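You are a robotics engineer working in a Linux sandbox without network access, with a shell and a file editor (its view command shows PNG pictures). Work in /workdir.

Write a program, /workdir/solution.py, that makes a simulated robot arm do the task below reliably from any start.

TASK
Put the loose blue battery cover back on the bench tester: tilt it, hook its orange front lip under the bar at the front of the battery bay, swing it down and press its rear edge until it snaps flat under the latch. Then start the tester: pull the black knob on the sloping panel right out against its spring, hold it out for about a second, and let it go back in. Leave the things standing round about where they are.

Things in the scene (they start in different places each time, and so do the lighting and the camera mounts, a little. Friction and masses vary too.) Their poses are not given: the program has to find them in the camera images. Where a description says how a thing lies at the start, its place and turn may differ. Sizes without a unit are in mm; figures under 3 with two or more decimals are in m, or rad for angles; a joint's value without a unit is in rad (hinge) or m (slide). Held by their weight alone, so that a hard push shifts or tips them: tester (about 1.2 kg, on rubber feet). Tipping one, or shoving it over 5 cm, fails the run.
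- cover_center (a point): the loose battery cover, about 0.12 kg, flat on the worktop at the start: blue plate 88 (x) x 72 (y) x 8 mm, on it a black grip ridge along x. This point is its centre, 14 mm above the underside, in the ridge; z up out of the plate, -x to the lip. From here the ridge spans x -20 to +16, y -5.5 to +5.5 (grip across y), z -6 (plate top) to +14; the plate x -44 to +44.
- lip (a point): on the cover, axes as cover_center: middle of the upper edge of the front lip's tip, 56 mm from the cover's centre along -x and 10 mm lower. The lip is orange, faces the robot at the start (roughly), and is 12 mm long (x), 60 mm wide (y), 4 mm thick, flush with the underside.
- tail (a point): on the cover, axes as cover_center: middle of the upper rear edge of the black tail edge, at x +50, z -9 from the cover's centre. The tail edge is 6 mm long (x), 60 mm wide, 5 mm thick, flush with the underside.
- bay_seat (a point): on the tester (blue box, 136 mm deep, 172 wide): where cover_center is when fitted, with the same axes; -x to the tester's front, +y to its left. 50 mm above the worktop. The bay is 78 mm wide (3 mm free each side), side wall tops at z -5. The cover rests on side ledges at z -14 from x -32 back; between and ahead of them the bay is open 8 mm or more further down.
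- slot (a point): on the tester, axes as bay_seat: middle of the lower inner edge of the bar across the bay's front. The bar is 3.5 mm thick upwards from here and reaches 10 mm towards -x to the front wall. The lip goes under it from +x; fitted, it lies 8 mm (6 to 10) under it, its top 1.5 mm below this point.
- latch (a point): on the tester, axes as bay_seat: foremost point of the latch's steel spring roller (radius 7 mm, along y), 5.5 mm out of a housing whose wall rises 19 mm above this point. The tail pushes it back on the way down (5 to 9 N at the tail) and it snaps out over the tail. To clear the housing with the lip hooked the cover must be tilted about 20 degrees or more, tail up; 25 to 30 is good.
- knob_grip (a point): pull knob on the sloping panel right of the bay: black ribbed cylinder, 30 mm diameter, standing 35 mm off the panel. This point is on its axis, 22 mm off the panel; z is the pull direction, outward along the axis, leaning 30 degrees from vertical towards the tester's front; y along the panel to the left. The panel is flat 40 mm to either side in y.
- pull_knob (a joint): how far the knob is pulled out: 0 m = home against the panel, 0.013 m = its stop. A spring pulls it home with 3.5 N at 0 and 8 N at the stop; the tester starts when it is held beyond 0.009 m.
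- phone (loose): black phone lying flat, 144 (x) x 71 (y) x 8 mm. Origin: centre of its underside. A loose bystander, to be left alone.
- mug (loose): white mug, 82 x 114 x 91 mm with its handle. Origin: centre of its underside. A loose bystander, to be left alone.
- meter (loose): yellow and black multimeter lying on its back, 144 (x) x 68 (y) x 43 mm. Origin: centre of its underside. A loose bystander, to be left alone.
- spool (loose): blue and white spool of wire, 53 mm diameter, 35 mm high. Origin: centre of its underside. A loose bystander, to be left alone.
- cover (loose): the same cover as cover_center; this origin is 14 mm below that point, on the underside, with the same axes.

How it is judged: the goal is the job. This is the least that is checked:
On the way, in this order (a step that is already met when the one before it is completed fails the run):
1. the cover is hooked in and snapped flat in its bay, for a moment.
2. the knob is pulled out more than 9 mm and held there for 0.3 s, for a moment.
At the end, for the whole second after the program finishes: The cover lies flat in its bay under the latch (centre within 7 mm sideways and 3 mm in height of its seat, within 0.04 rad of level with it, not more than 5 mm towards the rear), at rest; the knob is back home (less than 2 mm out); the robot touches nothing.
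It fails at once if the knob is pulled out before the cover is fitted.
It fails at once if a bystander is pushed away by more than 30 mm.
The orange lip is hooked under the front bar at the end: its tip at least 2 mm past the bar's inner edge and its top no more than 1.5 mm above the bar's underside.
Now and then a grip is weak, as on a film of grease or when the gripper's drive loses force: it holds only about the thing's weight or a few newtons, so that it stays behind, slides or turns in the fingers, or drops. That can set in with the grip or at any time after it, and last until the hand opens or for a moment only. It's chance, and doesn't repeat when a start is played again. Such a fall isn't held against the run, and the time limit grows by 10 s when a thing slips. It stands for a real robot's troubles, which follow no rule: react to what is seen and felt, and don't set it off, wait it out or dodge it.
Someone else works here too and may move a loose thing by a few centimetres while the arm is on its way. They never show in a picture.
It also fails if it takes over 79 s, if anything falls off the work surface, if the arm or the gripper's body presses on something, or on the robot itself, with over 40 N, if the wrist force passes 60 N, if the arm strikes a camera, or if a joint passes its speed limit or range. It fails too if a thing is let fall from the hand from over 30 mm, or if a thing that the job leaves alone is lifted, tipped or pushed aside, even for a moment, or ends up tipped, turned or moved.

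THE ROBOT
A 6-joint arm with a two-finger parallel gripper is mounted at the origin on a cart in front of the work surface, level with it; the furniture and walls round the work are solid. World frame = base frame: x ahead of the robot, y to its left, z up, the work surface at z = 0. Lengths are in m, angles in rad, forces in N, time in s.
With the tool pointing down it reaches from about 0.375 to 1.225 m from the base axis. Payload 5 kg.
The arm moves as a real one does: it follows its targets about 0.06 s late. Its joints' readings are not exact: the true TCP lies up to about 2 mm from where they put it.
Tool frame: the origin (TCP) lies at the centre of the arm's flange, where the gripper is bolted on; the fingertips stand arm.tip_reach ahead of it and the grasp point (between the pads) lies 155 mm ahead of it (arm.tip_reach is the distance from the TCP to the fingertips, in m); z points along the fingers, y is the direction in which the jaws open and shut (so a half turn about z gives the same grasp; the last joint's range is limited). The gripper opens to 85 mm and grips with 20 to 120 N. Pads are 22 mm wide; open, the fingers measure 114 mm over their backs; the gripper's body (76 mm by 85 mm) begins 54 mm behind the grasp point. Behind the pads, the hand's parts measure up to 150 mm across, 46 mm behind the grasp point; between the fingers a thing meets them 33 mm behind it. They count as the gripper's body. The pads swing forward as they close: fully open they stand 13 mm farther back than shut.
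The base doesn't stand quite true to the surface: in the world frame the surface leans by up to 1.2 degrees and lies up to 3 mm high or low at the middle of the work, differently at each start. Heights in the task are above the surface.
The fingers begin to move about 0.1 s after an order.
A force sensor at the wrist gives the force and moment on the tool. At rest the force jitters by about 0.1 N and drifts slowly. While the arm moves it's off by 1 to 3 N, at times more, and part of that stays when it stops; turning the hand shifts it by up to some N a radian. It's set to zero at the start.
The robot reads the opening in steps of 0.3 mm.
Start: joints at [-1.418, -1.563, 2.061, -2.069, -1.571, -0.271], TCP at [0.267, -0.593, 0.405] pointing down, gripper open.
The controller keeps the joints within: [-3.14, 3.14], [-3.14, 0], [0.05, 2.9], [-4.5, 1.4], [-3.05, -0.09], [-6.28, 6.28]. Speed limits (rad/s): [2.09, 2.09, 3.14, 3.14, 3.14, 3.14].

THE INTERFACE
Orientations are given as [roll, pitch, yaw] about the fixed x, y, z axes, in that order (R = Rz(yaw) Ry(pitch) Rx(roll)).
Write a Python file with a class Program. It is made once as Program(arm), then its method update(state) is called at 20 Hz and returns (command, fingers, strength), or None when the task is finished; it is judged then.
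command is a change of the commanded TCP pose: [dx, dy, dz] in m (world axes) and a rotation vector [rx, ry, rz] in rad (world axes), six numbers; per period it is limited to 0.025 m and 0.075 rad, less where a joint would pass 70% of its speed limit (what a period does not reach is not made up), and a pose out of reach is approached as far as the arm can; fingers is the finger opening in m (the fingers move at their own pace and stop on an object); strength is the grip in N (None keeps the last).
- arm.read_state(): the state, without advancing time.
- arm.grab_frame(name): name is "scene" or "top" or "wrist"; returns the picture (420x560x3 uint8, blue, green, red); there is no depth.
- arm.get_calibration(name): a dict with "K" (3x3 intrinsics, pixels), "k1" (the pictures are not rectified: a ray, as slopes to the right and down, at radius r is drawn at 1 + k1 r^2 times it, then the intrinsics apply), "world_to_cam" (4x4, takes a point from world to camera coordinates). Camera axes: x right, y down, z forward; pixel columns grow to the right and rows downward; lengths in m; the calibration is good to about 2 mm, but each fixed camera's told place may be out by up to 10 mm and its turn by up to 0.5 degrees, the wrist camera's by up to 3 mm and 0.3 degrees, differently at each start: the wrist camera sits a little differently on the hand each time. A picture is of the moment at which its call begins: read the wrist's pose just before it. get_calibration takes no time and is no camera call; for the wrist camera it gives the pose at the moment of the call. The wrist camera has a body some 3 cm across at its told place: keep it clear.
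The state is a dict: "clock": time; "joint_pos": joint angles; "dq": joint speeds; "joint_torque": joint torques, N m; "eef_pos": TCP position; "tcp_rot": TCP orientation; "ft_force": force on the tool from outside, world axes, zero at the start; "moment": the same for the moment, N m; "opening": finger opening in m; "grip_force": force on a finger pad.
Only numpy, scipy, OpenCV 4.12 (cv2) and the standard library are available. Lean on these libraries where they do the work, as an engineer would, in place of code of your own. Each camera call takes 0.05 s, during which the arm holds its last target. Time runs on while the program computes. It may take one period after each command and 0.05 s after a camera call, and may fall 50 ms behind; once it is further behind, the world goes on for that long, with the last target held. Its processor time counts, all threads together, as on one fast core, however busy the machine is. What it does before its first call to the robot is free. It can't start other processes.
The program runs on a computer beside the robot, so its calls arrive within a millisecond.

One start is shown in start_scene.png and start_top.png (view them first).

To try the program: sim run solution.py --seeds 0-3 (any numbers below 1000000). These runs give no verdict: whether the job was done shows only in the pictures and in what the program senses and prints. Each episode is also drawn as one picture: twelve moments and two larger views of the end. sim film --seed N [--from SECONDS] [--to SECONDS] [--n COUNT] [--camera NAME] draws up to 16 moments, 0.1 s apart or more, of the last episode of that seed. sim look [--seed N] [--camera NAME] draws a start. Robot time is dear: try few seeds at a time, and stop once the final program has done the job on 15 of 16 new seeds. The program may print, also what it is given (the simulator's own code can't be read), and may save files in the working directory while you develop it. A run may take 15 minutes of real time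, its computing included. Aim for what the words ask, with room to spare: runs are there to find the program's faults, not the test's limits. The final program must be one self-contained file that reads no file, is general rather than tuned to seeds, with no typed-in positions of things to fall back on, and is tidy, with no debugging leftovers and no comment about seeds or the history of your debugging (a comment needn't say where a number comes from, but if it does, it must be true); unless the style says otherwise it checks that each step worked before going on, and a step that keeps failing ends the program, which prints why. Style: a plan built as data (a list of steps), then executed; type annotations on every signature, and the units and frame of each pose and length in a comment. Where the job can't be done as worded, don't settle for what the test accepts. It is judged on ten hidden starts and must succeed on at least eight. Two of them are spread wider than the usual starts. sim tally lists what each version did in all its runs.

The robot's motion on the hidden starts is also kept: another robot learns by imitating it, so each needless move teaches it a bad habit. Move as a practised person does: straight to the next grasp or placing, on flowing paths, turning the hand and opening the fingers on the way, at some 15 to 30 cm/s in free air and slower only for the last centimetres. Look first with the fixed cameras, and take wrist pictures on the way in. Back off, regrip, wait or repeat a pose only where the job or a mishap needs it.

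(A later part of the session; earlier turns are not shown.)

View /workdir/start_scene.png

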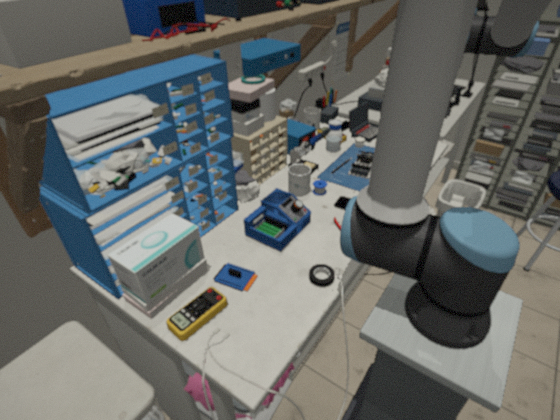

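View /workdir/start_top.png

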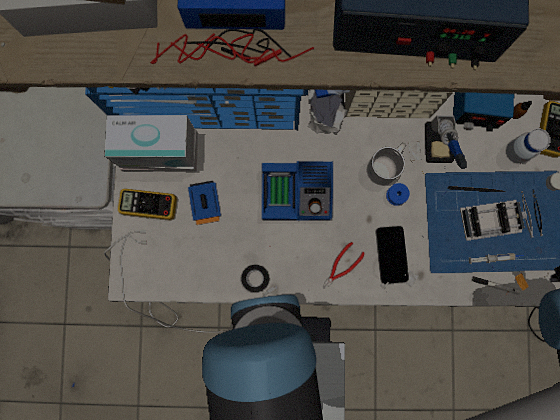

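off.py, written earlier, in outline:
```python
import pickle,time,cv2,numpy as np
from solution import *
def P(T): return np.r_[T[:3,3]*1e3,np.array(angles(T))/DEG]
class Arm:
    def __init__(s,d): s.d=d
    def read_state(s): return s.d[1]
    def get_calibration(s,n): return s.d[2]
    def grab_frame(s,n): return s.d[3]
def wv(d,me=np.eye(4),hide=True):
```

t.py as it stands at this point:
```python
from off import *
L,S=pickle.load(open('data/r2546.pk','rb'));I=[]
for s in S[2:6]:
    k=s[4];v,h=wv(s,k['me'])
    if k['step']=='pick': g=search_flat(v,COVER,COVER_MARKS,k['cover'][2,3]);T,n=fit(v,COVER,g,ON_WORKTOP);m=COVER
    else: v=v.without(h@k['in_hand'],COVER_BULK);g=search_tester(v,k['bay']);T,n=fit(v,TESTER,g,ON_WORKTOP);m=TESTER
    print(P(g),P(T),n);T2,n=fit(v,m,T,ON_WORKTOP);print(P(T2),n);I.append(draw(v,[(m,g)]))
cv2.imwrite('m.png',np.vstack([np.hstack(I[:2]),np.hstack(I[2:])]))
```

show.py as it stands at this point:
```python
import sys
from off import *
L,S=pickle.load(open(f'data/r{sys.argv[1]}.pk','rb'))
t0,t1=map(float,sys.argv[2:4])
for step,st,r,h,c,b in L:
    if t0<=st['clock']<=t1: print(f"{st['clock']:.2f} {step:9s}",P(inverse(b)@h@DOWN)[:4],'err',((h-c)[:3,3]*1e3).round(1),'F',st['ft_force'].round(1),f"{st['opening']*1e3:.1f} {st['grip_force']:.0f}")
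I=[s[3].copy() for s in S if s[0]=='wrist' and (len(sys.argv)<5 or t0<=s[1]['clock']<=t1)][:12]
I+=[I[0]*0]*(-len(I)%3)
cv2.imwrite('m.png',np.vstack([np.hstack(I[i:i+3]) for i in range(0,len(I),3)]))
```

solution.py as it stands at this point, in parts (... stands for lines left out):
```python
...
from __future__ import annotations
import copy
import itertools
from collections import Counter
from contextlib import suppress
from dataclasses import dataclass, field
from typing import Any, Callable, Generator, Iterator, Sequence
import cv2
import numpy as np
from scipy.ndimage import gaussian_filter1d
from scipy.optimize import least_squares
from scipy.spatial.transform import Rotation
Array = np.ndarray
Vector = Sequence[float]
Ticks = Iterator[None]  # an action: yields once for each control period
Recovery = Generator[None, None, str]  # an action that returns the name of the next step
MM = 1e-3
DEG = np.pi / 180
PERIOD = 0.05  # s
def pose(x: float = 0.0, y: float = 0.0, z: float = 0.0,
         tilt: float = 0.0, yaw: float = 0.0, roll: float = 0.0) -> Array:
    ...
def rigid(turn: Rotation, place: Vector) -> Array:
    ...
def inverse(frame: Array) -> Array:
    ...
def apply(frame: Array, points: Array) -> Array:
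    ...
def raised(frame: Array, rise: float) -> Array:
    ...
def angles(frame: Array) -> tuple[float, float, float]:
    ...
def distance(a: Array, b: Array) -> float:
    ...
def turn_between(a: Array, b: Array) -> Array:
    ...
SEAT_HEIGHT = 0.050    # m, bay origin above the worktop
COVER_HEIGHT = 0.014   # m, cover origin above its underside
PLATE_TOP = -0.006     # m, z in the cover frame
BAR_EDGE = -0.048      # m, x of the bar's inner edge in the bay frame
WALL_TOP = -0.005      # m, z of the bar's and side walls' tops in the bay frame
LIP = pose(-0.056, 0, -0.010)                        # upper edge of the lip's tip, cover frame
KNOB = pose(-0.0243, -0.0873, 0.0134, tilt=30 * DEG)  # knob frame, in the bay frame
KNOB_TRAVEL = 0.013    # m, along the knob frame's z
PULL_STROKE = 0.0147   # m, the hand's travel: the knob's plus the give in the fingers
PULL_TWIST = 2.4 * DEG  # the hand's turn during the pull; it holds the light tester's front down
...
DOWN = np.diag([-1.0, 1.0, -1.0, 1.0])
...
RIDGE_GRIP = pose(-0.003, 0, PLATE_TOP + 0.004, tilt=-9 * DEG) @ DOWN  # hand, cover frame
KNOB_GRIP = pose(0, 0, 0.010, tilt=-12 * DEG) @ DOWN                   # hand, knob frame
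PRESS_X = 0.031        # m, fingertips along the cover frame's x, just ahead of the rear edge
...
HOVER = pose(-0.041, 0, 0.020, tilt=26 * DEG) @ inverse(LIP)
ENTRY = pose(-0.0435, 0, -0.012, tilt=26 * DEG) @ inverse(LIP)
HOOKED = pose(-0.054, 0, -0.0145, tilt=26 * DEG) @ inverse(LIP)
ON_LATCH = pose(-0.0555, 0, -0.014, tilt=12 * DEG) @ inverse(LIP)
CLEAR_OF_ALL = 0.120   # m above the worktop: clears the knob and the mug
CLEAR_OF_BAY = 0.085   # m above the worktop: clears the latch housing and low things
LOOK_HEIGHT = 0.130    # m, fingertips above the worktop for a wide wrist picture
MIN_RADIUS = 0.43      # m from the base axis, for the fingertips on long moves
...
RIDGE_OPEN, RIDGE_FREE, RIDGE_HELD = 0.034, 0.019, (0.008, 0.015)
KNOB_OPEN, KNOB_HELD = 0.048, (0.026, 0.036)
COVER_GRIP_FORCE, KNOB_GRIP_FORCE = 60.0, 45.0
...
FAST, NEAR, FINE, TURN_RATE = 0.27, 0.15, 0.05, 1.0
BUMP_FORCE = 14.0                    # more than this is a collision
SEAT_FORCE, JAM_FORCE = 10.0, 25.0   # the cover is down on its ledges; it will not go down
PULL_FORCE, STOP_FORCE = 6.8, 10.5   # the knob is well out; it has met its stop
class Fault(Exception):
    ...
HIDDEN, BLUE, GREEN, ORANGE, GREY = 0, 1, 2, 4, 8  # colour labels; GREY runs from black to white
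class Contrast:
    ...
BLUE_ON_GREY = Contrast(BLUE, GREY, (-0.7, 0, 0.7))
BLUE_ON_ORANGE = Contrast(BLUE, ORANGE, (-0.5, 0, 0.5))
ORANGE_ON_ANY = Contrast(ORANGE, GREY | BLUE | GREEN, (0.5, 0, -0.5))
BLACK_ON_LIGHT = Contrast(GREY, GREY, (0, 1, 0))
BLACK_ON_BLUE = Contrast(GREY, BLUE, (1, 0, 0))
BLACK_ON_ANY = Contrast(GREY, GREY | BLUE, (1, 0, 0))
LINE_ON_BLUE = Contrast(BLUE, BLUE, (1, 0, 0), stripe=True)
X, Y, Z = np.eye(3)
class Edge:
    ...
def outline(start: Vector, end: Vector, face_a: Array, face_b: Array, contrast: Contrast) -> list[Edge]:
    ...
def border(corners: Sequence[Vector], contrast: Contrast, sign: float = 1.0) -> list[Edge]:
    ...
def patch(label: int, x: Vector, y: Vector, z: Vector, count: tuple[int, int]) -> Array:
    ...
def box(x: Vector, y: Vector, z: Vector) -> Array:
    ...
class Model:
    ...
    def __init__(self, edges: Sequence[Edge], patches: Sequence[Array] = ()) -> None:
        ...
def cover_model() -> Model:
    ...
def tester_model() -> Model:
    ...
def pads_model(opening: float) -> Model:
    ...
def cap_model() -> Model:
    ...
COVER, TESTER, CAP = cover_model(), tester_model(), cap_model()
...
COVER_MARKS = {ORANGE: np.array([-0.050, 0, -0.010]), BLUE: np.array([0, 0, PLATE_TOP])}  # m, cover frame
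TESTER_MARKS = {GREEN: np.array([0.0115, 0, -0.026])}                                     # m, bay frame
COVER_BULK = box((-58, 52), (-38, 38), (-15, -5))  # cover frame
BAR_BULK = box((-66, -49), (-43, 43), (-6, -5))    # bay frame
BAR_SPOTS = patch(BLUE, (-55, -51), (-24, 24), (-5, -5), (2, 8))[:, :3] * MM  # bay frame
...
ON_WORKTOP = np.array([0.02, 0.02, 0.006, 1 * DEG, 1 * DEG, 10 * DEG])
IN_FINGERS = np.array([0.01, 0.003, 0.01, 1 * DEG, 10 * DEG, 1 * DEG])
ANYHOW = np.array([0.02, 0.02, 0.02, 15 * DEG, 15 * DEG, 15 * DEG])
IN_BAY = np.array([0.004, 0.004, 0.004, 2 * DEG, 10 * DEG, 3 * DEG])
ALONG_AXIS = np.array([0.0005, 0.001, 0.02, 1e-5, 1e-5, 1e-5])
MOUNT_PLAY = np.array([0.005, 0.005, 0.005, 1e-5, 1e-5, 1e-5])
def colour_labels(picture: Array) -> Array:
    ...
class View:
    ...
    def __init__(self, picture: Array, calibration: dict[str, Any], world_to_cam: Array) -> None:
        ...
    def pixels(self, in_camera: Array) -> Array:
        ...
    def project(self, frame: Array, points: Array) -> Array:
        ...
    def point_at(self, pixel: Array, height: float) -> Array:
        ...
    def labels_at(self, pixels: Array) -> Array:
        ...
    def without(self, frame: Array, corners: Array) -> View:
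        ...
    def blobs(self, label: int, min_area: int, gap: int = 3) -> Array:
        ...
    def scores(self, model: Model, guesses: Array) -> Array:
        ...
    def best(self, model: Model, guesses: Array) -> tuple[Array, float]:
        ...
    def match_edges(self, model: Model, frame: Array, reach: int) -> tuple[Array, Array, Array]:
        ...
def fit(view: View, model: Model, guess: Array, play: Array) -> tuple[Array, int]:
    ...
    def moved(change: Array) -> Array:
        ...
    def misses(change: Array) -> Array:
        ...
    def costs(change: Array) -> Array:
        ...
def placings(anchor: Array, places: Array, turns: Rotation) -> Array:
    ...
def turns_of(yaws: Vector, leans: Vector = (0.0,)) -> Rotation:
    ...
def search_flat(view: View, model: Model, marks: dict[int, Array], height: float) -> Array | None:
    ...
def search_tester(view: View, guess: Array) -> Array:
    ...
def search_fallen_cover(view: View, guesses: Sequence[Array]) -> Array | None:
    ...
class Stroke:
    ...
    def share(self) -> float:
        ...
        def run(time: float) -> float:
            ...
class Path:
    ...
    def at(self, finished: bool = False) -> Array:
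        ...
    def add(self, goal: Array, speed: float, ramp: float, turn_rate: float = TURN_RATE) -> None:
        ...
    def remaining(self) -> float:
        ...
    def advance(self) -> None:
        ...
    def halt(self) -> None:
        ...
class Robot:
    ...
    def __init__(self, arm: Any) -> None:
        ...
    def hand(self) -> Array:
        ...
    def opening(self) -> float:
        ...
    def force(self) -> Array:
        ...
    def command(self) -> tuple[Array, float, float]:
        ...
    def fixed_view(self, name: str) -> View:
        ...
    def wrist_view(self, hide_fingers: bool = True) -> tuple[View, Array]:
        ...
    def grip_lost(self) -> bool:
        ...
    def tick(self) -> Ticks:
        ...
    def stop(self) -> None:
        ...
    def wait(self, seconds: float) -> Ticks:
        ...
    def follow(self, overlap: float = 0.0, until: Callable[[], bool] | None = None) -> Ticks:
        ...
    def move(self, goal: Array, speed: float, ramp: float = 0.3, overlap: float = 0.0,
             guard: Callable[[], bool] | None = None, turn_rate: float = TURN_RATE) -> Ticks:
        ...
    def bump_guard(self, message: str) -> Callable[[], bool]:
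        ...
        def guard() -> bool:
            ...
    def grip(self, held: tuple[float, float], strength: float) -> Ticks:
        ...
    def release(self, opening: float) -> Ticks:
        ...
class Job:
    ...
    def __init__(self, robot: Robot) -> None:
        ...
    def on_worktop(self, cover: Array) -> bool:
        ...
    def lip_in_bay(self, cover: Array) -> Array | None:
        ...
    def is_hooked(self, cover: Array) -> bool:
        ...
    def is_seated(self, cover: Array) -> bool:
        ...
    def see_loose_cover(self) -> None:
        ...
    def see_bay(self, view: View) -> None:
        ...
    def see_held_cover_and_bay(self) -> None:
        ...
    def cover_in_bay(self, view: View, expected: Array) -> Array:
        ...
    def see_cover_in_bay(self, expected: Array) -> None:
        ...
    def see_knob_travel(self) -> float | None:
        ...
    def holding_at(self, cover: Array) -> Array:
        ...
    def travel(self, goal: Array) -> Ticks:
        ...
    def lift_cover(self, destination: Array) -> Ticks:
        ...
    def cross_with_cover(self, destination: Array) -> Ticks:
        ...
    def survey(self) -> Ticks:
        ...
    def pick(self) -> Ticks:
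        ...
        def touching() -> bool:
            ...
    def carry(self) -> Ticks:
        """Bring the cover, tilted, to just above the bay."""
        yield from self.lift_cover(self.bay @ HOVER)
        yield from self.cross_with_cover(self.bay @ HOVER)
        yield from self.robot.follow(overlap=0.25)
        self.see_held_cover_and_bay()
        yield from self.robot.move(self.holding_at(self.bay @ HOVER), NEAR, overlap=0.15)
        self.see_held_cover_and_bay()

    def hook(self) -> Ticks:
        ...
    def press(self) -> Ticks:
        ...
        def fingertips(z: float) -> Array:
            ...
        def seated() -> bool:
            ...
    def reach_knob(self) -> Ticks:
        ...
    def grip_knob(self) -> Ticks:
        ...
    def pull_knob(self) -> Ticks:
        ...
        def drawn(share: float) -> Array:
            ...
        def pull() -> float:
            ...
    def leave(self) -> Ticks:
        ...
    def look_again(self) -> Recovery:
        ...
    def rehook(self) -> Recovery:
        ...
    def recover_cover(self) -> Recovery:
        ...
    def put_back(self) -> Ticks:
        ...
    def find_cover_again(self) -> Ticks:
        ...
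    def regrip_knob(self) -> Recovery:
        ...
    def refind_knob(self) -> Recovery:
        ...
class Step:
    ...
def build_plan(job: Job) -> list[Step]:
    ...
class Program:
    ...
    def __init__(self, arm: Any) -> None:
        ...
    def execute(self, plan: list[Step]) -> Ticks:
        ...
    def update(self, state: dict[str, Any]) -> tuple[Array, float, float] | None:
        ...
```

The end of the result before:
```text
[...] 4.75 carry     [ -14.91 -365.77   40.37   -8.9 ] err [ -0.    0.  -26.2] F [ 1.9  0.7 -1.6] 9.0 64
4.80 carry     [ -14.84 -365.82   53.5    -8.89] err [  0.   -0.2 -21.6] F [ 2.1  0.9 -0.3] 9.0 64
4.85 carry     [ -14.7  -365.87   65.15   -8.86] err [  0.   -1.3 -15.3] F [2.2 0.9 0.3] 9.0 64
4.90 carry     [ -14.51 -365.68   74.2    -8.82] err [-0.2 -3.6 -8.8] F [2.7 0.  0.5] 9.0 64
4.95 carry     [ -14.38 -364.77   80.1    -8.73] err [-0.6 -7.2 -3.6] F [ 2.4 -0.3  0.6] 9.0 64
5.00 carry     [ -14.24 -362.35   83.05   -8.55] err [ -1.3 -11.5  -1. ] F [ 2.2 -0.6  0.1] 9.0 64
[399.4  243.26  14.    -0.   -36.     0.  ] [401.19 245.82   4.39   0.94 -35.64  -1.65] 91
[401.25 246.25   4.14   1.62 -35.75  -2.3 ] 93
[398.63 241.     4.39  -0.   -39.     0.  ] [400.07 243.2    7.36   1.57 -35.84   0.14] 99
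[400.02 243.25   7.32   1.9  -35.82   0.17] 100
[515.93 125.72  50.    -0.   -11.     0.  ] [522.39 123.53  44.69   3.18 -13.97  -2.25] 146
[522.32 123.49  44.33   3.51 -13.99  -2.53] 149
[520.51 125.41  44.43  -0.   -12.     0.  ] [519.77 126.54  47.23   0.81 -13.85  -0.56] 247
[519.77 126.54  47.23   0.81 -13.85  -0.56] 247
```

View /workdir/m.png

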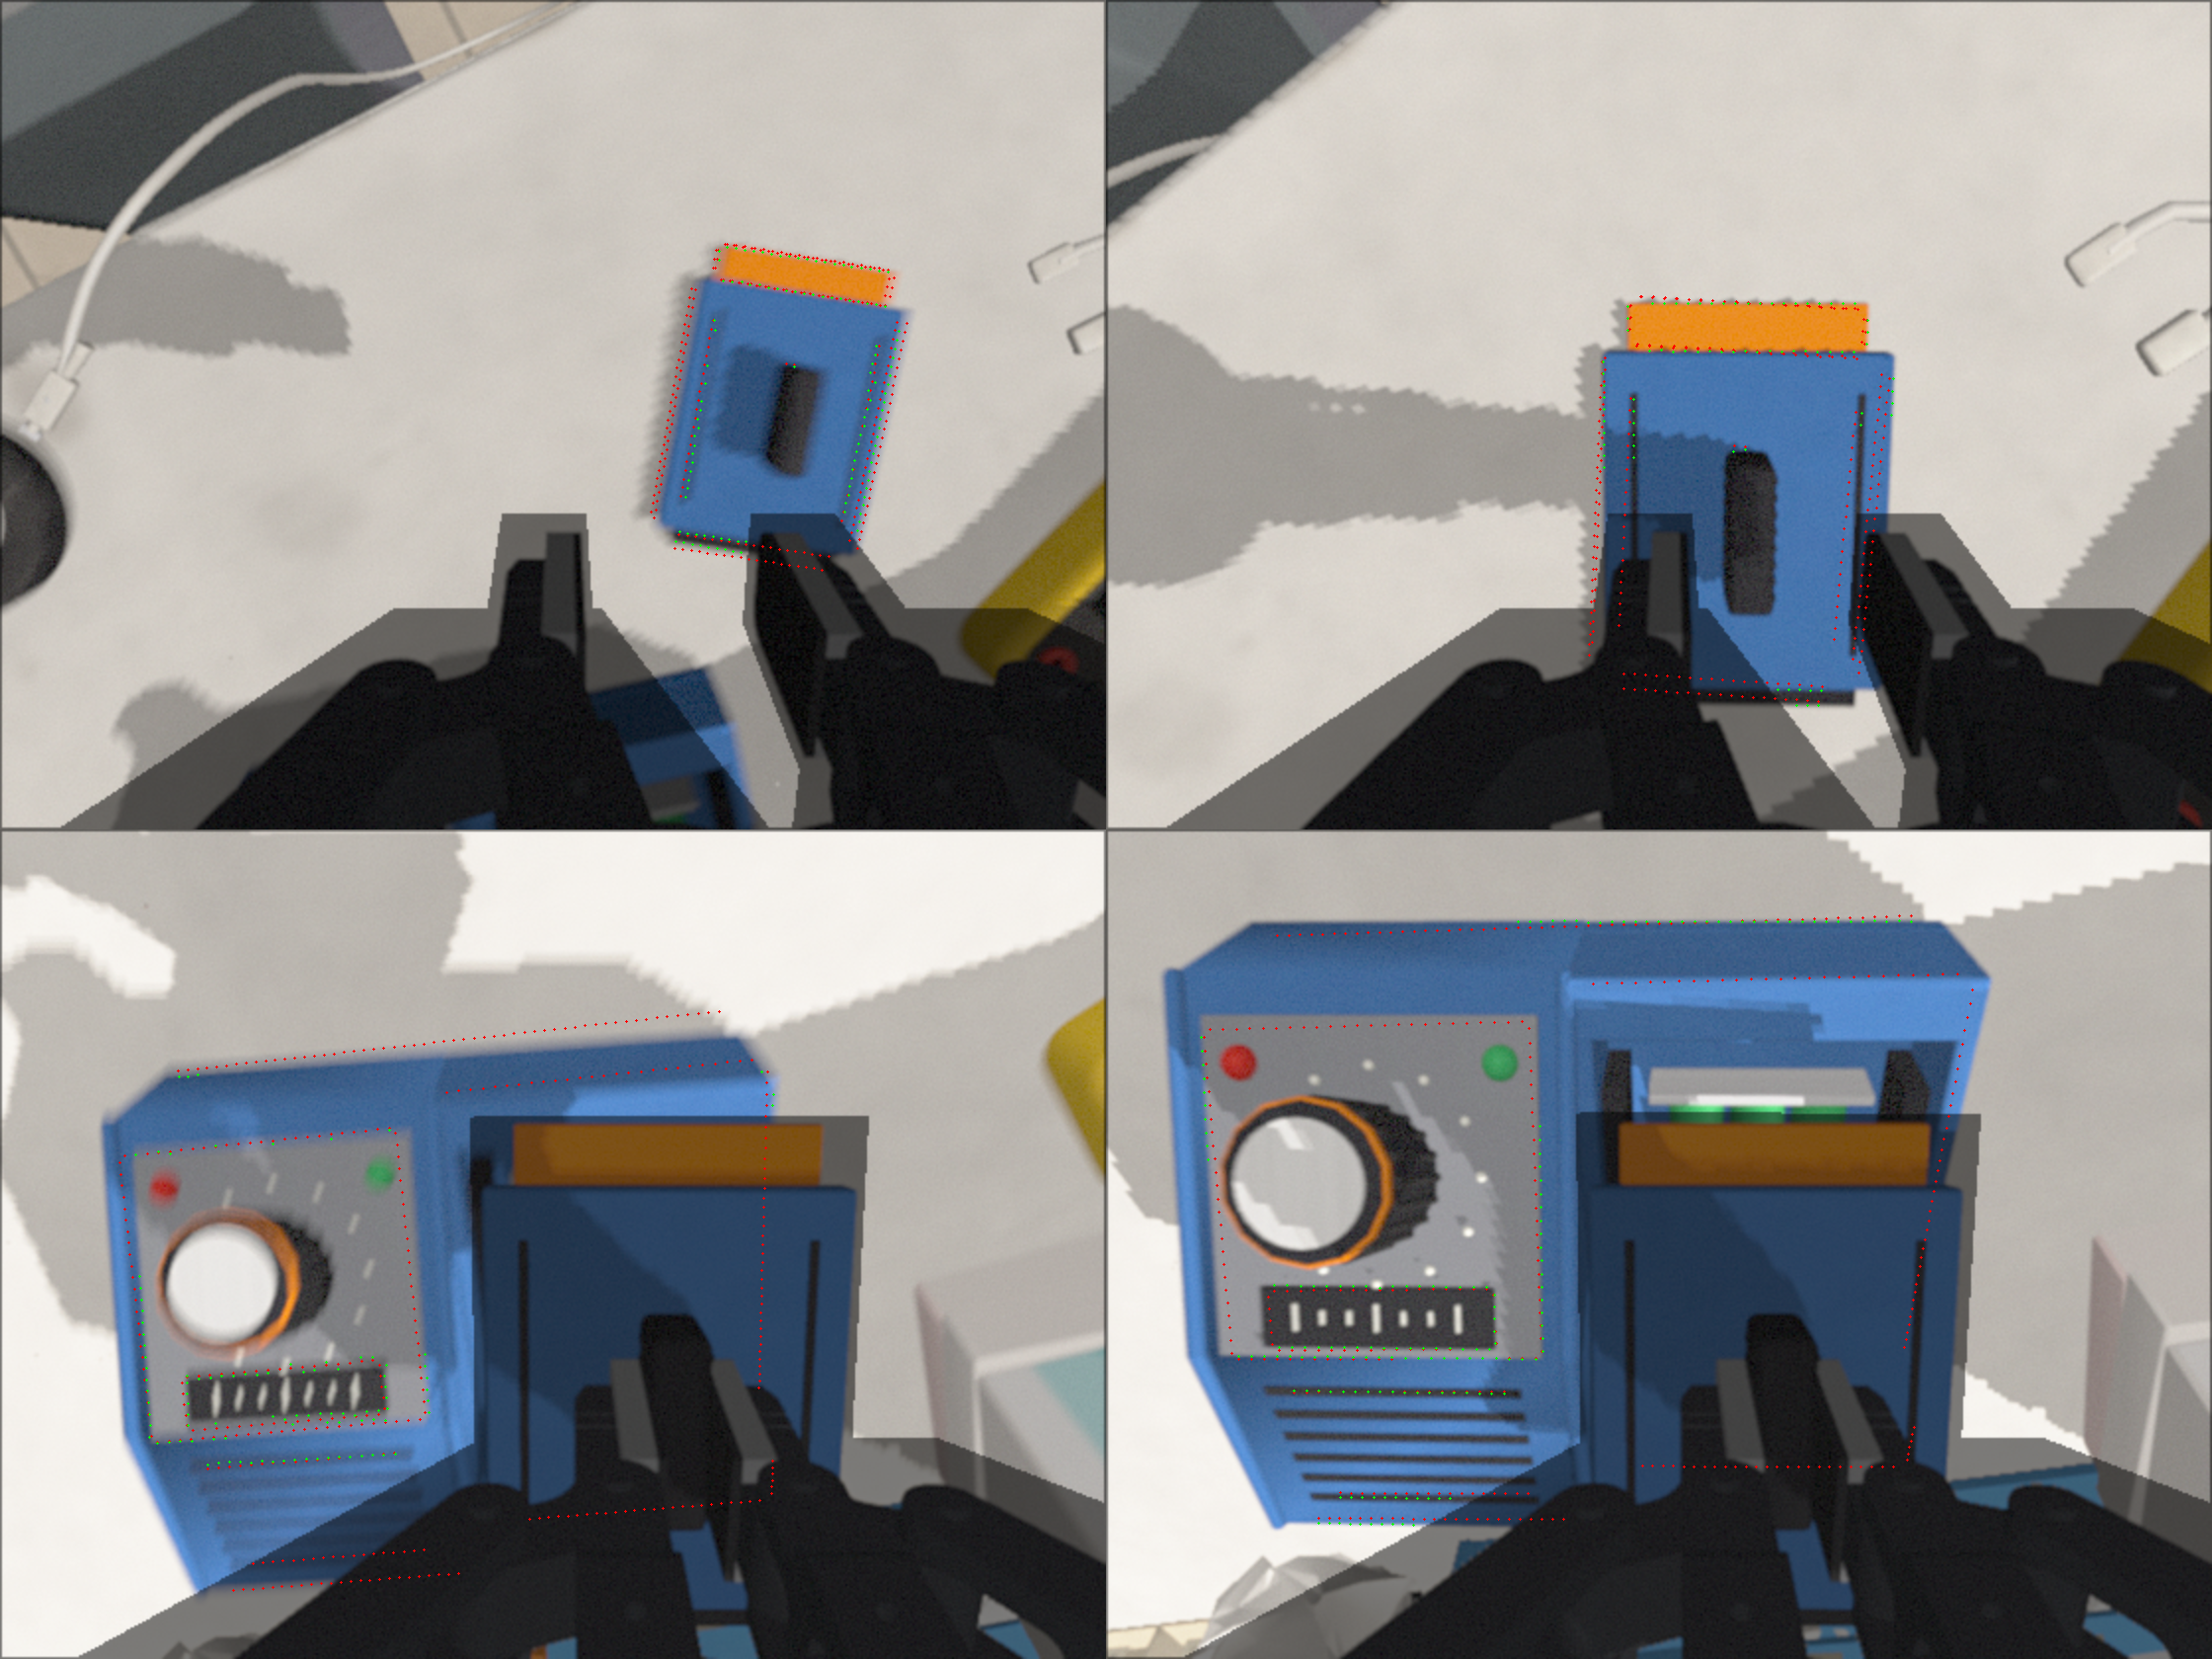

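```bash
cd /workdir; python3 - <<'E'
s=open('solution.py').read()
def R(a,b):
    global s
    assert s.count(a)==1,a
    s=s.replace(a,b)
R('''        yield from self.robot.move(self.holding_at(self.bay @ HOVER), NEAR, overlap=0.15)
        self.see_held_cover_and_bay()
''','''        for _ in range(3):
            aimed = self.holding_at(self.bay @ HOVER)
            yield from self.robot.move(aimed, NEAR, overlap=0.15)
            self.see_held_cover_and_bay()
            if distance(aimed, self.holding_at(self.bay @ HOVER)) < 0.008:
                return
        raise Fault("the cover does not stay put in the fingers")
''')
open('solution.py','w').write(s)
E
cat > inject.txt <<'E'
FIRED={}
def INJECT(s,st,r):
    j=s.job;loc=(inverse(j.bay)@s.robot.hand())[:3,3];t=st['clock']
    for name in MODES:
        go={'lift':s.step=='carry' and t>s.t0+.2,'table':s.step=='carry' and abs(loc[1])<.2 and loc[2]>.06,
            'knob':s.step=='carry' and loc[1]>-.115,'edge':s.step=='carry' and abs(loc[1])<.06,'hover':s.step=='hook','entry':s.step=='hook' and t>s.t0+.55,
            'pull':s.step=='pull knob' and t>s.t0+.35}[name]
        if go and name not in FIRED and s.robot.holding: FIRED[name]=t;print('INJECT',name,t,loc*1e3)
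        if name in FIRED and t<FIRED[name]+.15 and r[1]==0: return r[0],(.033 if name=='pull' else .0135),r[2]
    return r
_f=Job.find_cover_again
def f(s):
    t=time.process_time();yield from _f(s);print('refound',P(inverse(s.bay)@s.cover),'cpu',time.process_time()-t)
Job.find_cover_again=f
E
run(){ (cat solution.py harness.txt inject.txt; echo "MODES=$2") > dev.py; sim run dev.py --seeds $1; }
run 14 "['lift','pull']"; run 16 "['knob']"; run 17 "['hover']"
```

```text
seed 14: ran (26.19 s, 0.19 s of it while the program computed)
  peaks (forces smoothed over 0.04 s; joint_speed as a share of its limit): {'wrist_N': 16.29, 'joint_speed': 0.4}
  printed:
    mount [-1.3  1.   4.1] id a27e cover [404.3 252.9  14.   -0.   -6.    0. ] bay [515.2  49.9  50.   -0.   12.    0. ]
    3.45 loose_cove [410.2 243.   14.7   1.4  -4.6  -1.4] [31, 145] 0.036
    4.10 loose_cove [409.8 242.9  15.6   1.3  -4.7  -0.2] [94] 0.030
    INJECT lift 5.5 [-66.4 211.6 -21.3]
    carry: the grip was lost
    refound [-64.9 209.3 -34.5   2.  -21.2  -2. ] cpu 0.2774949670000001
    7.79 loose_cove [408.5 240.8  15.5   1.2  -9.   -0.9] [163, 163, 158] 0.024
    8.44 loose_cove [408.4 241.1  15.6   1.3  -8.9  -0.2] [97] 0.026
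    11.14 held_cover [-0.   0.  -0.5 -1.7  0.  -0.6] [515.8  37.8  54.9   0.3   9.8  -1.5] [83, 274] 0.045
    11.69 held_cover [-0.1  0.1 -0.3 -1.9  0.1 -0.9] [515.3  38.3  54.8   0.2   9.7  -1.3] [75, 253] 0.034
    13.64 cover_in_b [-71.5 218.6 -34.7   0.7 -18.9   0.9] [-124.3  236.9  -45.4] [516.5  39.   55.5   0.2  10.   -1.3] [163, 18] 0.042
    hook: the cover cannot be made out in the bay
    refound [-2.5  0.   3.2  8.2  0.2  0. ] cpu 0.0753666249999998
    17.74 cover_in_b [-1.7  0.1 -0.4  0.7 -0.  -0.8] [-57.6  -0.  -11.1] [516.5  38.7  55.5   0.3  10.1  -1.3] [47, 252, 70] 0.045
    INJECT pull 19.8917 [-32.  -87.1  27.1]
    20.74 knob_trave 0.0003448163015527528 [122, 22, 22] 0.045
    pull knob: the knob did not stay out
    23.09 knob_trave 0.013020400616797795 [122, 20, 20] 0.045
    23.59 knob_trave 0.012979369510203925 [122, 20, 20] 0.044
    done: the cover is fitted and the knob was pulled
seed 14 drawn, picture: /workdir/pics/film_14_14.png
1 run
seed 16: ran (21.15 s, 0.4 s of it while the program computed)
  peaks (forces smoothed over 0.04 s; joint_speed as a share of its limit): {'wrist_N': 13.4, 'joint_speed': 0.45}; upsets: ['cover was moved 20 mm at 1.5 s']
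  printed:
    mount [-1.5 -0.3 -1.7] id b953 cover [ 433.9 -147.7   14.    -0.    45.     0. ] bay [528.6 130.5  50.   -0.   -6.    0. ]
    2.00 loose_cove [ 458.8 -141.9   13.6   -0.2   45.7   -0.3] [40, 76] 0.029
    2.70 loose_cove [ 458.3 -143.4   17.7    0.    45.7   -0.2] [103] 0.025
    INJECT knob 5.25 [ -13.9 -104.1   97.4]
    carry: the grip was lost
    refound [-18.2   1.3   4.   -5.9  -3.1  -0.4] cpu 0.4723385820000001
    7.75 loose_cove [516.7 140.6  56.4  -6.   -7.8  -1.7] [50, 45, 106] 0.029
    8.20 loose_cove [516.7 140.7  56.9  -6.1  -7.6  -2.3] [75] 0.028
    10.50 held_cover [-0.2  0.4 -0.5 -1.3  0.  -0.1] [534.4 138.2  52.2   0.   -4.8  -1. ] [82, 233] 0.044
    11.00 held_cover [-0.2  0.5 -0.4 -1.6  0.  -0.3] [534.4 138.2  52.2  -0.   -4.9  -1. ] [82, 238] 0.039
    12.95 cover_in_b [-3.4 -0.4  5.7 12.3 -0.  -0.4] [-56.   -0.4 -16. ] [534.5 138.4  52.2  -0.1  -4.7  -1. ] [170, 36] 0.042
    15.05 cover_in_b [-1.3 -0.4 -0.6  1.  -0.1 -0.6] [-57.1  -0.4 -11.6] [534.4 138.3  52.2   0.   -4.6  -1. ] [256, 91] 0.046
    18.05 knob_trave 0.012914763520359362 [119, 20, 20] 0.048
    18.55 knob_trave 0.01292381206346735 [120, 20, 20] 0.044
    done: the cover is fitted and the knob was pulled
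seed 16 drawn, picture: /workdir/pics/film_15_16.png
1 run
seed 17: ran (23.24 s, 0.39 s of it while the program computed)
  peaks (forces smoothed over 0.04 s; joint_speed as a share of its limit): {'wrist_N': 17.01, 'joint_speed': 0.43}
  printed:
    mount [ 1.7 -0.4 -1.8] id a0bc cover [405.6 265.1  14.   -0.   15.    0. ] bay [505.4  53.3  50.   -0.   -3.    0. ]
    3.50 loose_cove [416.2 259.5  17.    1.7  17.    0.2] [40, 133] 0.028
    4.15 loose_cove [415.6 258.8  18.7   1.5  16.9  -0. ] [103] 0.027
    6.85 held_cover [-0.   0.4 -0.2 -1.  -0.2 -0.5] [515.5  46.   52.3   0.2  -4.4   0.2] [83, 269] 0.054
    7.45 held_cover [ 0.   0.5 -0.1 -1.9 -0.  -1. ] [515.3  46.3  52.5   0.1  -4.4   0.4] [81, 245] 0.042
    INJECT hover 7.45 [ 2.   0.2 56. ]
    hook: the grip was lost
    refound [ 6.2  0.1 15.  19.2 -0.1 -1.1] cpu 0.481189954
    9.99 loose_cove [521.2  45.9  67.6  20.2  -4.4  -1. ] [22, 22, 107] 0.031
    10.44 loose_cove [520.8  46.   67.3  21.   -4.5  -0.4] [91] 0.029
    12.59 held_cover [ 0.3  0.5 -1.4 -1.9 -0.1 -0.3] [515.3  46.3  52.5   0.1  -4.4   0.3] [81, 240] 0.045
    13.09 held_cover [ 0.3  0.5 -1.2 -1.9 -0.1 -0.5] [515.3  46.3  52.4   0.1  -4.4   0.3] [81, 242] 0.043
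    15.04 cover_in_b [-3.6 -0.3  6.5 11.8 -0.2 -1.4] [-56.3  -0.3 -14.7] [515.4  46.5  52.8   0.1  -4.2   0.5] [161, 54] 0.042
    17.14 cover_in_b [-1.5 -0.4  0.   0.9 -0.1 -0.9] [-57.4  -0.4 -10.8] [515.3  46.4  52.7   0.3  -4.1   0.4] [251, 98] 0.048
    20.14 knob_trave 0.013371369216385515 [118, 20, 20] 0.056
    20.64 knob_trave 0.013346195151447665 [118, 20, 20] 0.042
    done: the cover is fitted and the knob was pulled
seed 17 drawn, picture: /workdir/pics/film_16_17.png
1 run
```

```bash
cd /workdir; cat > t.py <<'E'
from off import *
import glob
I=[];Lb=[]
pal=np.zeros((9,3),'uint8');pal[1]=255,0,0;pal[2]=0,255,0;pal[4]=0,128,255;pal[8]=128
for f in sorted(glob.glob('data/r*.pk')):
  L,S=pickle.load(open(f,'rb'))
  for s in S:
    k=s[4]
    if k['step'] in('hook','press'):
        v,h=wv(s,k['me']);e=ON_LATCH if k['step']=='hook' else np.eye(4);B,n=fit(v.without(k['bay']@e,COVER_BULK),TESTER,k['bay'],ON_WORKTOP);v=v.without(B,BAR_BULK);T,n=fit(v,COVER,B@e,IN_BAY)
        print(f[6:10],k['step'],P(inverse(B)@T),P(inverse(B)@T@LIP)[:3],n,v.scores(COVER,T[None])*100)
        if k['step']=='hook' and f[6:10] in('a27e','b953'): I.append(draw(v,[(COVER,T)]));Lb.append(cv2.resize(pal[v.labels],None,fx=2,fy=2))
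cv2.imwrite('m.png',np.vstack([np.hstack(I[:2]),np.hstack(Lb[:2])]))
E
python3 t.py; python3 show.py a27e 12.6 13.9 | cut -c1-120; python3 t.py >/dev/null
```

View /workdir/m.png

```text
2546 hook [-2.77  0.16  6.16 11.32 -0.05 -1.22] [-55.71  -0.01 -14.63] 55 [95.68]
2546 press [-1.48  0.42  0.2   0.65  0.   -1.34] [-57.36   0.19 -10.44] 94 [100.]
a0bc hook [-3.66  0.08  9.96 18.85 -0.01 -0.54] [-53.43  -0.   -17.6 ] 48 [62.5]
a0bc hook [-3.55 -0.31  6.48 11.77 -0.23 -1.35] [-56.34  -0.34 -14.73] 54 [95.68]
a0bc press [-1.53 -0.4   0.04  0.87 -0.13 -0.91] [-57.38  -0.43 -10.81] 98 [100.]
a27e hook [-2.44 -0.17  5.78 12.93 -0.36 -0.1 ] [-54.78   0.13 -16.5 ] 18 [86.42]
a27e hook [ 2.16  0.    5.3  11.71 -0.46 -0.74] [-50.64   0.3  -15.85] 42 [68.25]
a27e press [-1.74  0.06 -0.4   0.73 -0.03 -0.78] [-57.61  -0.04 -11.12] 70 [74.07]
b85c hook [-3.16 -0.48  6.45 11.48 -0.51 -1.33] [-56.06  -0.24 -14.49] 52 [92.59]
b85c press [-1.45 -0.65 -0.14  0.45 -0.15 -0.49] [-57.37  -0.59 -10.58] 105 [100.]
b953 hook [-3.39 -0.39  5.66 12.3  -0.04 -0.43] [-55.97  -0.43 -16.04] 36 [83.33]
b953 press [-1.31 -0.42 -0.62  0.97 -0.14 -0.6 ] [-57.13  -0.39 -11.56] 91 [75.93]
cdb5 hook [-3.52  0.02  6.08 11.48 -0.03 -1.17] [-56.41  -0.15 -14.87] 37 [98.77]
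cdb5 press [-1.48 -0.07 -0.17  0.83 -0.01 -0.36] [-57.33  -0.13 -10.98] 93 [94.34]
d470 hook [-3.8  -0.15  6.9  11.77 -0.02 -1.81] [-56.58  -0.45 -14.31] 50 [92.59]
d470 press [-1.51 -0.33 -0.19  0.76 -0.17 -0.43] [-57.38  -0.24 -10.93] 98 [100.]
ee91 hook [-3.82  0.01  6.43 11.74 -0.12 -1.65] [-56.62  -0.17 -14.76] 52 [95.68]
ee91 press [-1.55  0.03  0.03  0.69 -0.14 -1.44] [-57.43  -0.08 -10.65] 94 [100.]
s3.p hook [-3.4  -0.33  6.44 12.27 -0.42 -1.36] [-55.99  -0.19 -15.23] 54 [95.68]
s3.p press [-1.38 -0.3  -0.28  0.75 -0.04 -0.52] [-57.24  -0.35 -11.02] 94 [100.]
12.64 hook      [-4.48 -0.03 17.37 18.85] err [3.7 0.7 0.8] F [ 0.1  0.5 -1.2] 9.3 59
12.69 hook      [-6.48  0.   16.88 18.84] err [2.7 0.6 0.8] F [ 0.   0.3 -1.3] 9.3 59
12.74 hook      [-8.22  0.04 16.37 18.77] err [1.3 0.3 0.7] F [-0.4  0.6 -1.8] 9.3 59
12.79 hook      [-9.33  0.17 15.89 18.56] err [-0.   0.3  0.9] F [-0.8  0.9 -1.5] 9.3 59
12.84 hook      [-9.82  0.16 15.33 18.09] err [-0.9  0.1  1.2] F [-0.6  0.6 -1.6] 9.3 59
12.89 hook      [-9.77  0.13 14.66 17.32] err [-1.2  0.   1.5] F [-0.3  0.7 -1.5] 9.3 59
12.94 hook      [-9.42  0.09 13.82 16.28] err [-1.3 -0.   1.7] F [-0.5  0.6 -1.4] 9.3 59
12.99 hook      [-8.94  0.04 12.93 15.07] err [-1.2 -0.1  1.8] F [-0.3  0.9 -1.2] 9.3 59
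13.04 hook      [-8.41 -0.01 12.01 13.81] err [-1.1 -0.1  1.9] F [-0.2  0.9 -1.8] 9.3 59
13.09 hook      [-7.91 -0.02 11.04 12.53] err [-1.  -0.1  2. ] F [-0.2  0.7 -1.5] 9.3 59
13.14 hook      [-7.46 -0.02 10.05 11.24] err [-1.  -0.1  2. ] F [ 0.2  0.7 -1.3] 9.3 59
13.19 hook      [-7.02 -0.02  9.03  9.95] err [-1.  -0.1  2. ] F [ 0.   0.7 -1.5] 9.3 59
13.24 hook      [-6.59 -0.02  8.03  8.67] err [-0.9 -0.1  1.8] F [ 0.1  0.7 -1.3] 9.3 59
13.29 hook      [-6.15 -0.04  7.09  7.45] err [-0.7 -0.1  1.5] F [ 0.3  0.4 -1.4] 9.3 59
13.34 hook      [-5.73 -0.07  6.31  6.41] err [-0.4 -0.   1. ] F [ 0.4  0.1 -1.6] 9.3 59
13.39 hook      [-5.39 -0.1   5.76  5.64] err [-0.1 -0.   0.6] F [ 0.4  0.3 -1.5] 9.3 59
13.44 hook      [-5.19 -0.11  5.39  5.16] err [ 0.1 -0.   0.3] F [ 0.5  0.2 -1.4] 9.3 59
13.49 hook      [-5.14 -0.09  5.18  4.94] err [0.1 0.  0.1] F [ 0.2  0.4 -1.5] 9.3 59
13.54 hook      [-5.18 -0.05  5.08  4.87] err [ 0.1  0.  -0. ] F [ 0.   0.4 -1.5] 9.3 59
13.59 hook      [-5.24 -0.03  5.04  4.86] err [ 0.   0.  -0.1] F [-0.   0.5 -1.6] 9.3 59
13.64 hook      [-6.62 -0.38  4.38  4.84] err [-0.   0.  -0.1] F [-0.2  0.4  0.2] 15.2 0
13.74 hook      [-6.58 -0.42  4.43  4.85] err [ 0.   0.  -0.2] F [-0.1  0.3  0. ] 18.9 0
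13.79 hook      [-6.59 -0.42  4.47  4.85] err [-0.   0.  -1.5] F [-0.   0.5 -0.2] 18.9 0
13.84 hook      [-6.66 -0.4   4.75  4.83] err [-0.1  0.  -4.4] F [-0.1  0.2 -0.7] 18.9 0
13.89 hook      [-6.73 -0.4   6.02  4.82] err [-0.2  0.  -8.3] F [-0.2  0.1 -1.2] 18.9 0
```

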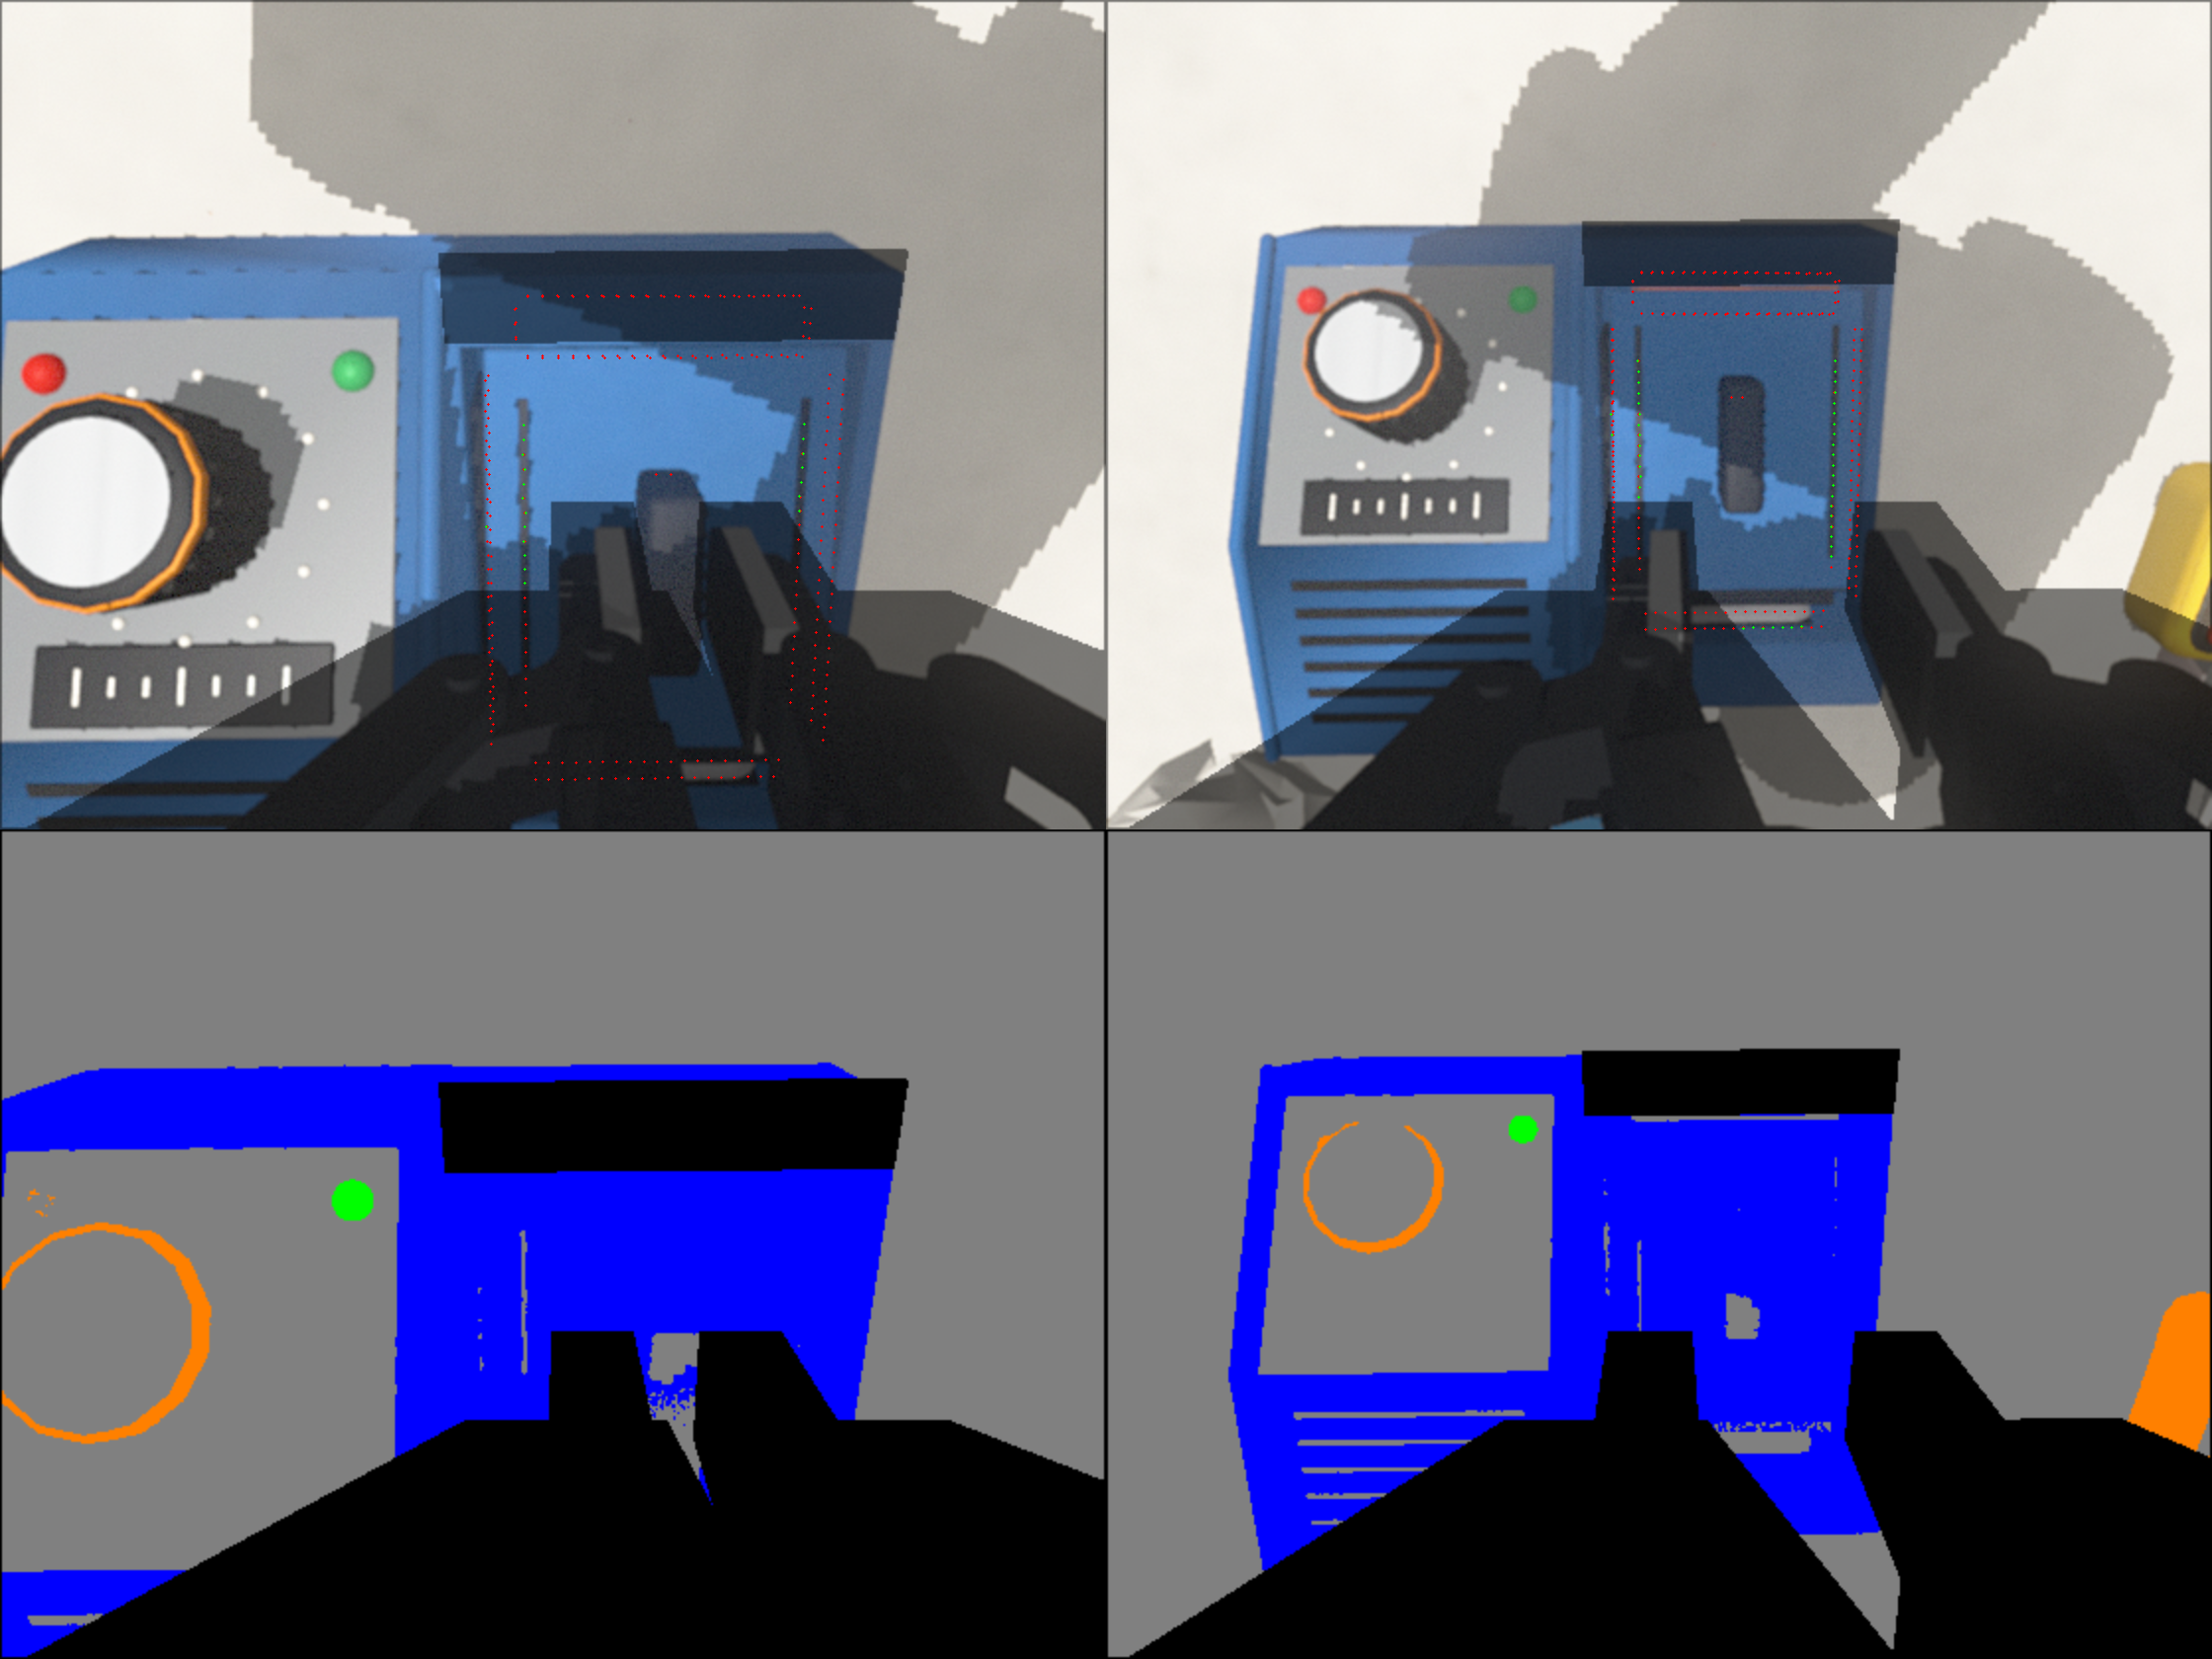

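```bash
cd /workdir; cat > t2.py <<'E'
from off import *
import glob,solution
R=[]
for f in sorted(glob.glob('data/r*.pk')):
  L,S=pickle.load(open(f,'rb'))
  s=[s for s in S if s[4]['step']=='press'][-1];k=s[4];v,h=wv(s,k['me']);B=L[-1][5]
  def c(p,im=v.picture):
      u=v.project(B,np.array(p)*1e-3).round().astype(int);return im[u[1]-2:u[1]+3,u[0]-2:u[0]+3].mean((0,1)).round()
  print(f[6:10],'ridge',c((-20,0,3)),'blue',c((-30,10,-6)),'disp',c((1,-109.5,30.5)),'fing',v.picture[400:415,200:240].mean((0,1)).round(),'blur',c((-20,0,3),cv2.GaussianBlur(v.picture,(0,0),20)))
  if f[6:10] in('a27e','b953'): u=v.project(B,np.array([-15,0,10])*1e-3).round().astype(int);print(v.picture[u[1]-2:u[1]+3,u[0]-24:u[0]+25:2].mean(0).round().astype(int).T)
E
python3 t2.py
```

```text
2546 ridge [19. 18. 20.] blue [191. 110.  57.] disp [35. 32. 33.] fing [37. 34. 33.] blur [123.  74.  43.]
a0bc ridge [16. 16. 15.] blue [87. 55. 27.] disp [32. 30. 31.] fing [39. 38. 37.] blur [66. 43. 24.]
a27e ridge [43. 28. 21.] blue [96. 58. 31.] disp [52. 50. 50.] fing [44. 40. 40.] blur [91. 56. 32.]
[[177 178 179 180 167  78  47  49  50  53  49  48  49  49  47  45  46  46  52  95  97  98  99  98  99]
 [104 107 106 107  99  49  31  32  35  37  34  31  34  33  29  28  30  33  34  57  59  61  62  60  62]
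 [ 54  54  53  54  50  32  21  25  25  31  27  23  27  25  25  20  24  23  23  28  30  32  34  30  34]]
b85c ridge [9. 9. 9.] blue [211. 123.  60.] disp [36. 35. 35.] fing [23. 21. 20.] blur [138.  84.  45.]
b953 ridge [28. 18. 12.] blue [82. 46. 24.] disp [37. 34. 33.] fing [39. 36. 34.] blur [69. 40. 21.]
[[84 83 83 84 59 30 30 32 33 32 29 31 35 31 35 33 35 30 67 81 83 82 84 82 86]
 [45 46 47 47 35 19 19 17 22 19 17 21 23 19 25 24 25 20 39 47 48 47 46 46 49]
 [21 20 23 21 20 14 15 16 16 15 10 13 18 16 18 16 16 11 21 20 23 21 24 23 24]]
cdb5 ridge [30. 22. 18.] blue [84. 49. 24.] disp [44. 40. 39.] fing [35. 33. 31.] blur [75. 45. 25.]
d470 ridge [14. 13. 14.] blue [156.  90.  44.] disp [35. 30. 31.] fing [29. 26. 25.] blur [87. 52. 28.]
ee91 ridge [11.  9. 10.] blue [106.  62.  29.] disp [29. 27. 27.] fing [34. 31. 30.] blur [88. 54. 28.]
s3.p ridge [16. 15. 15.] blue [171.  99.  49.] disp [19. 17. 19.] fing [30. 28. 26.] blur [116.  70.  39.]
```

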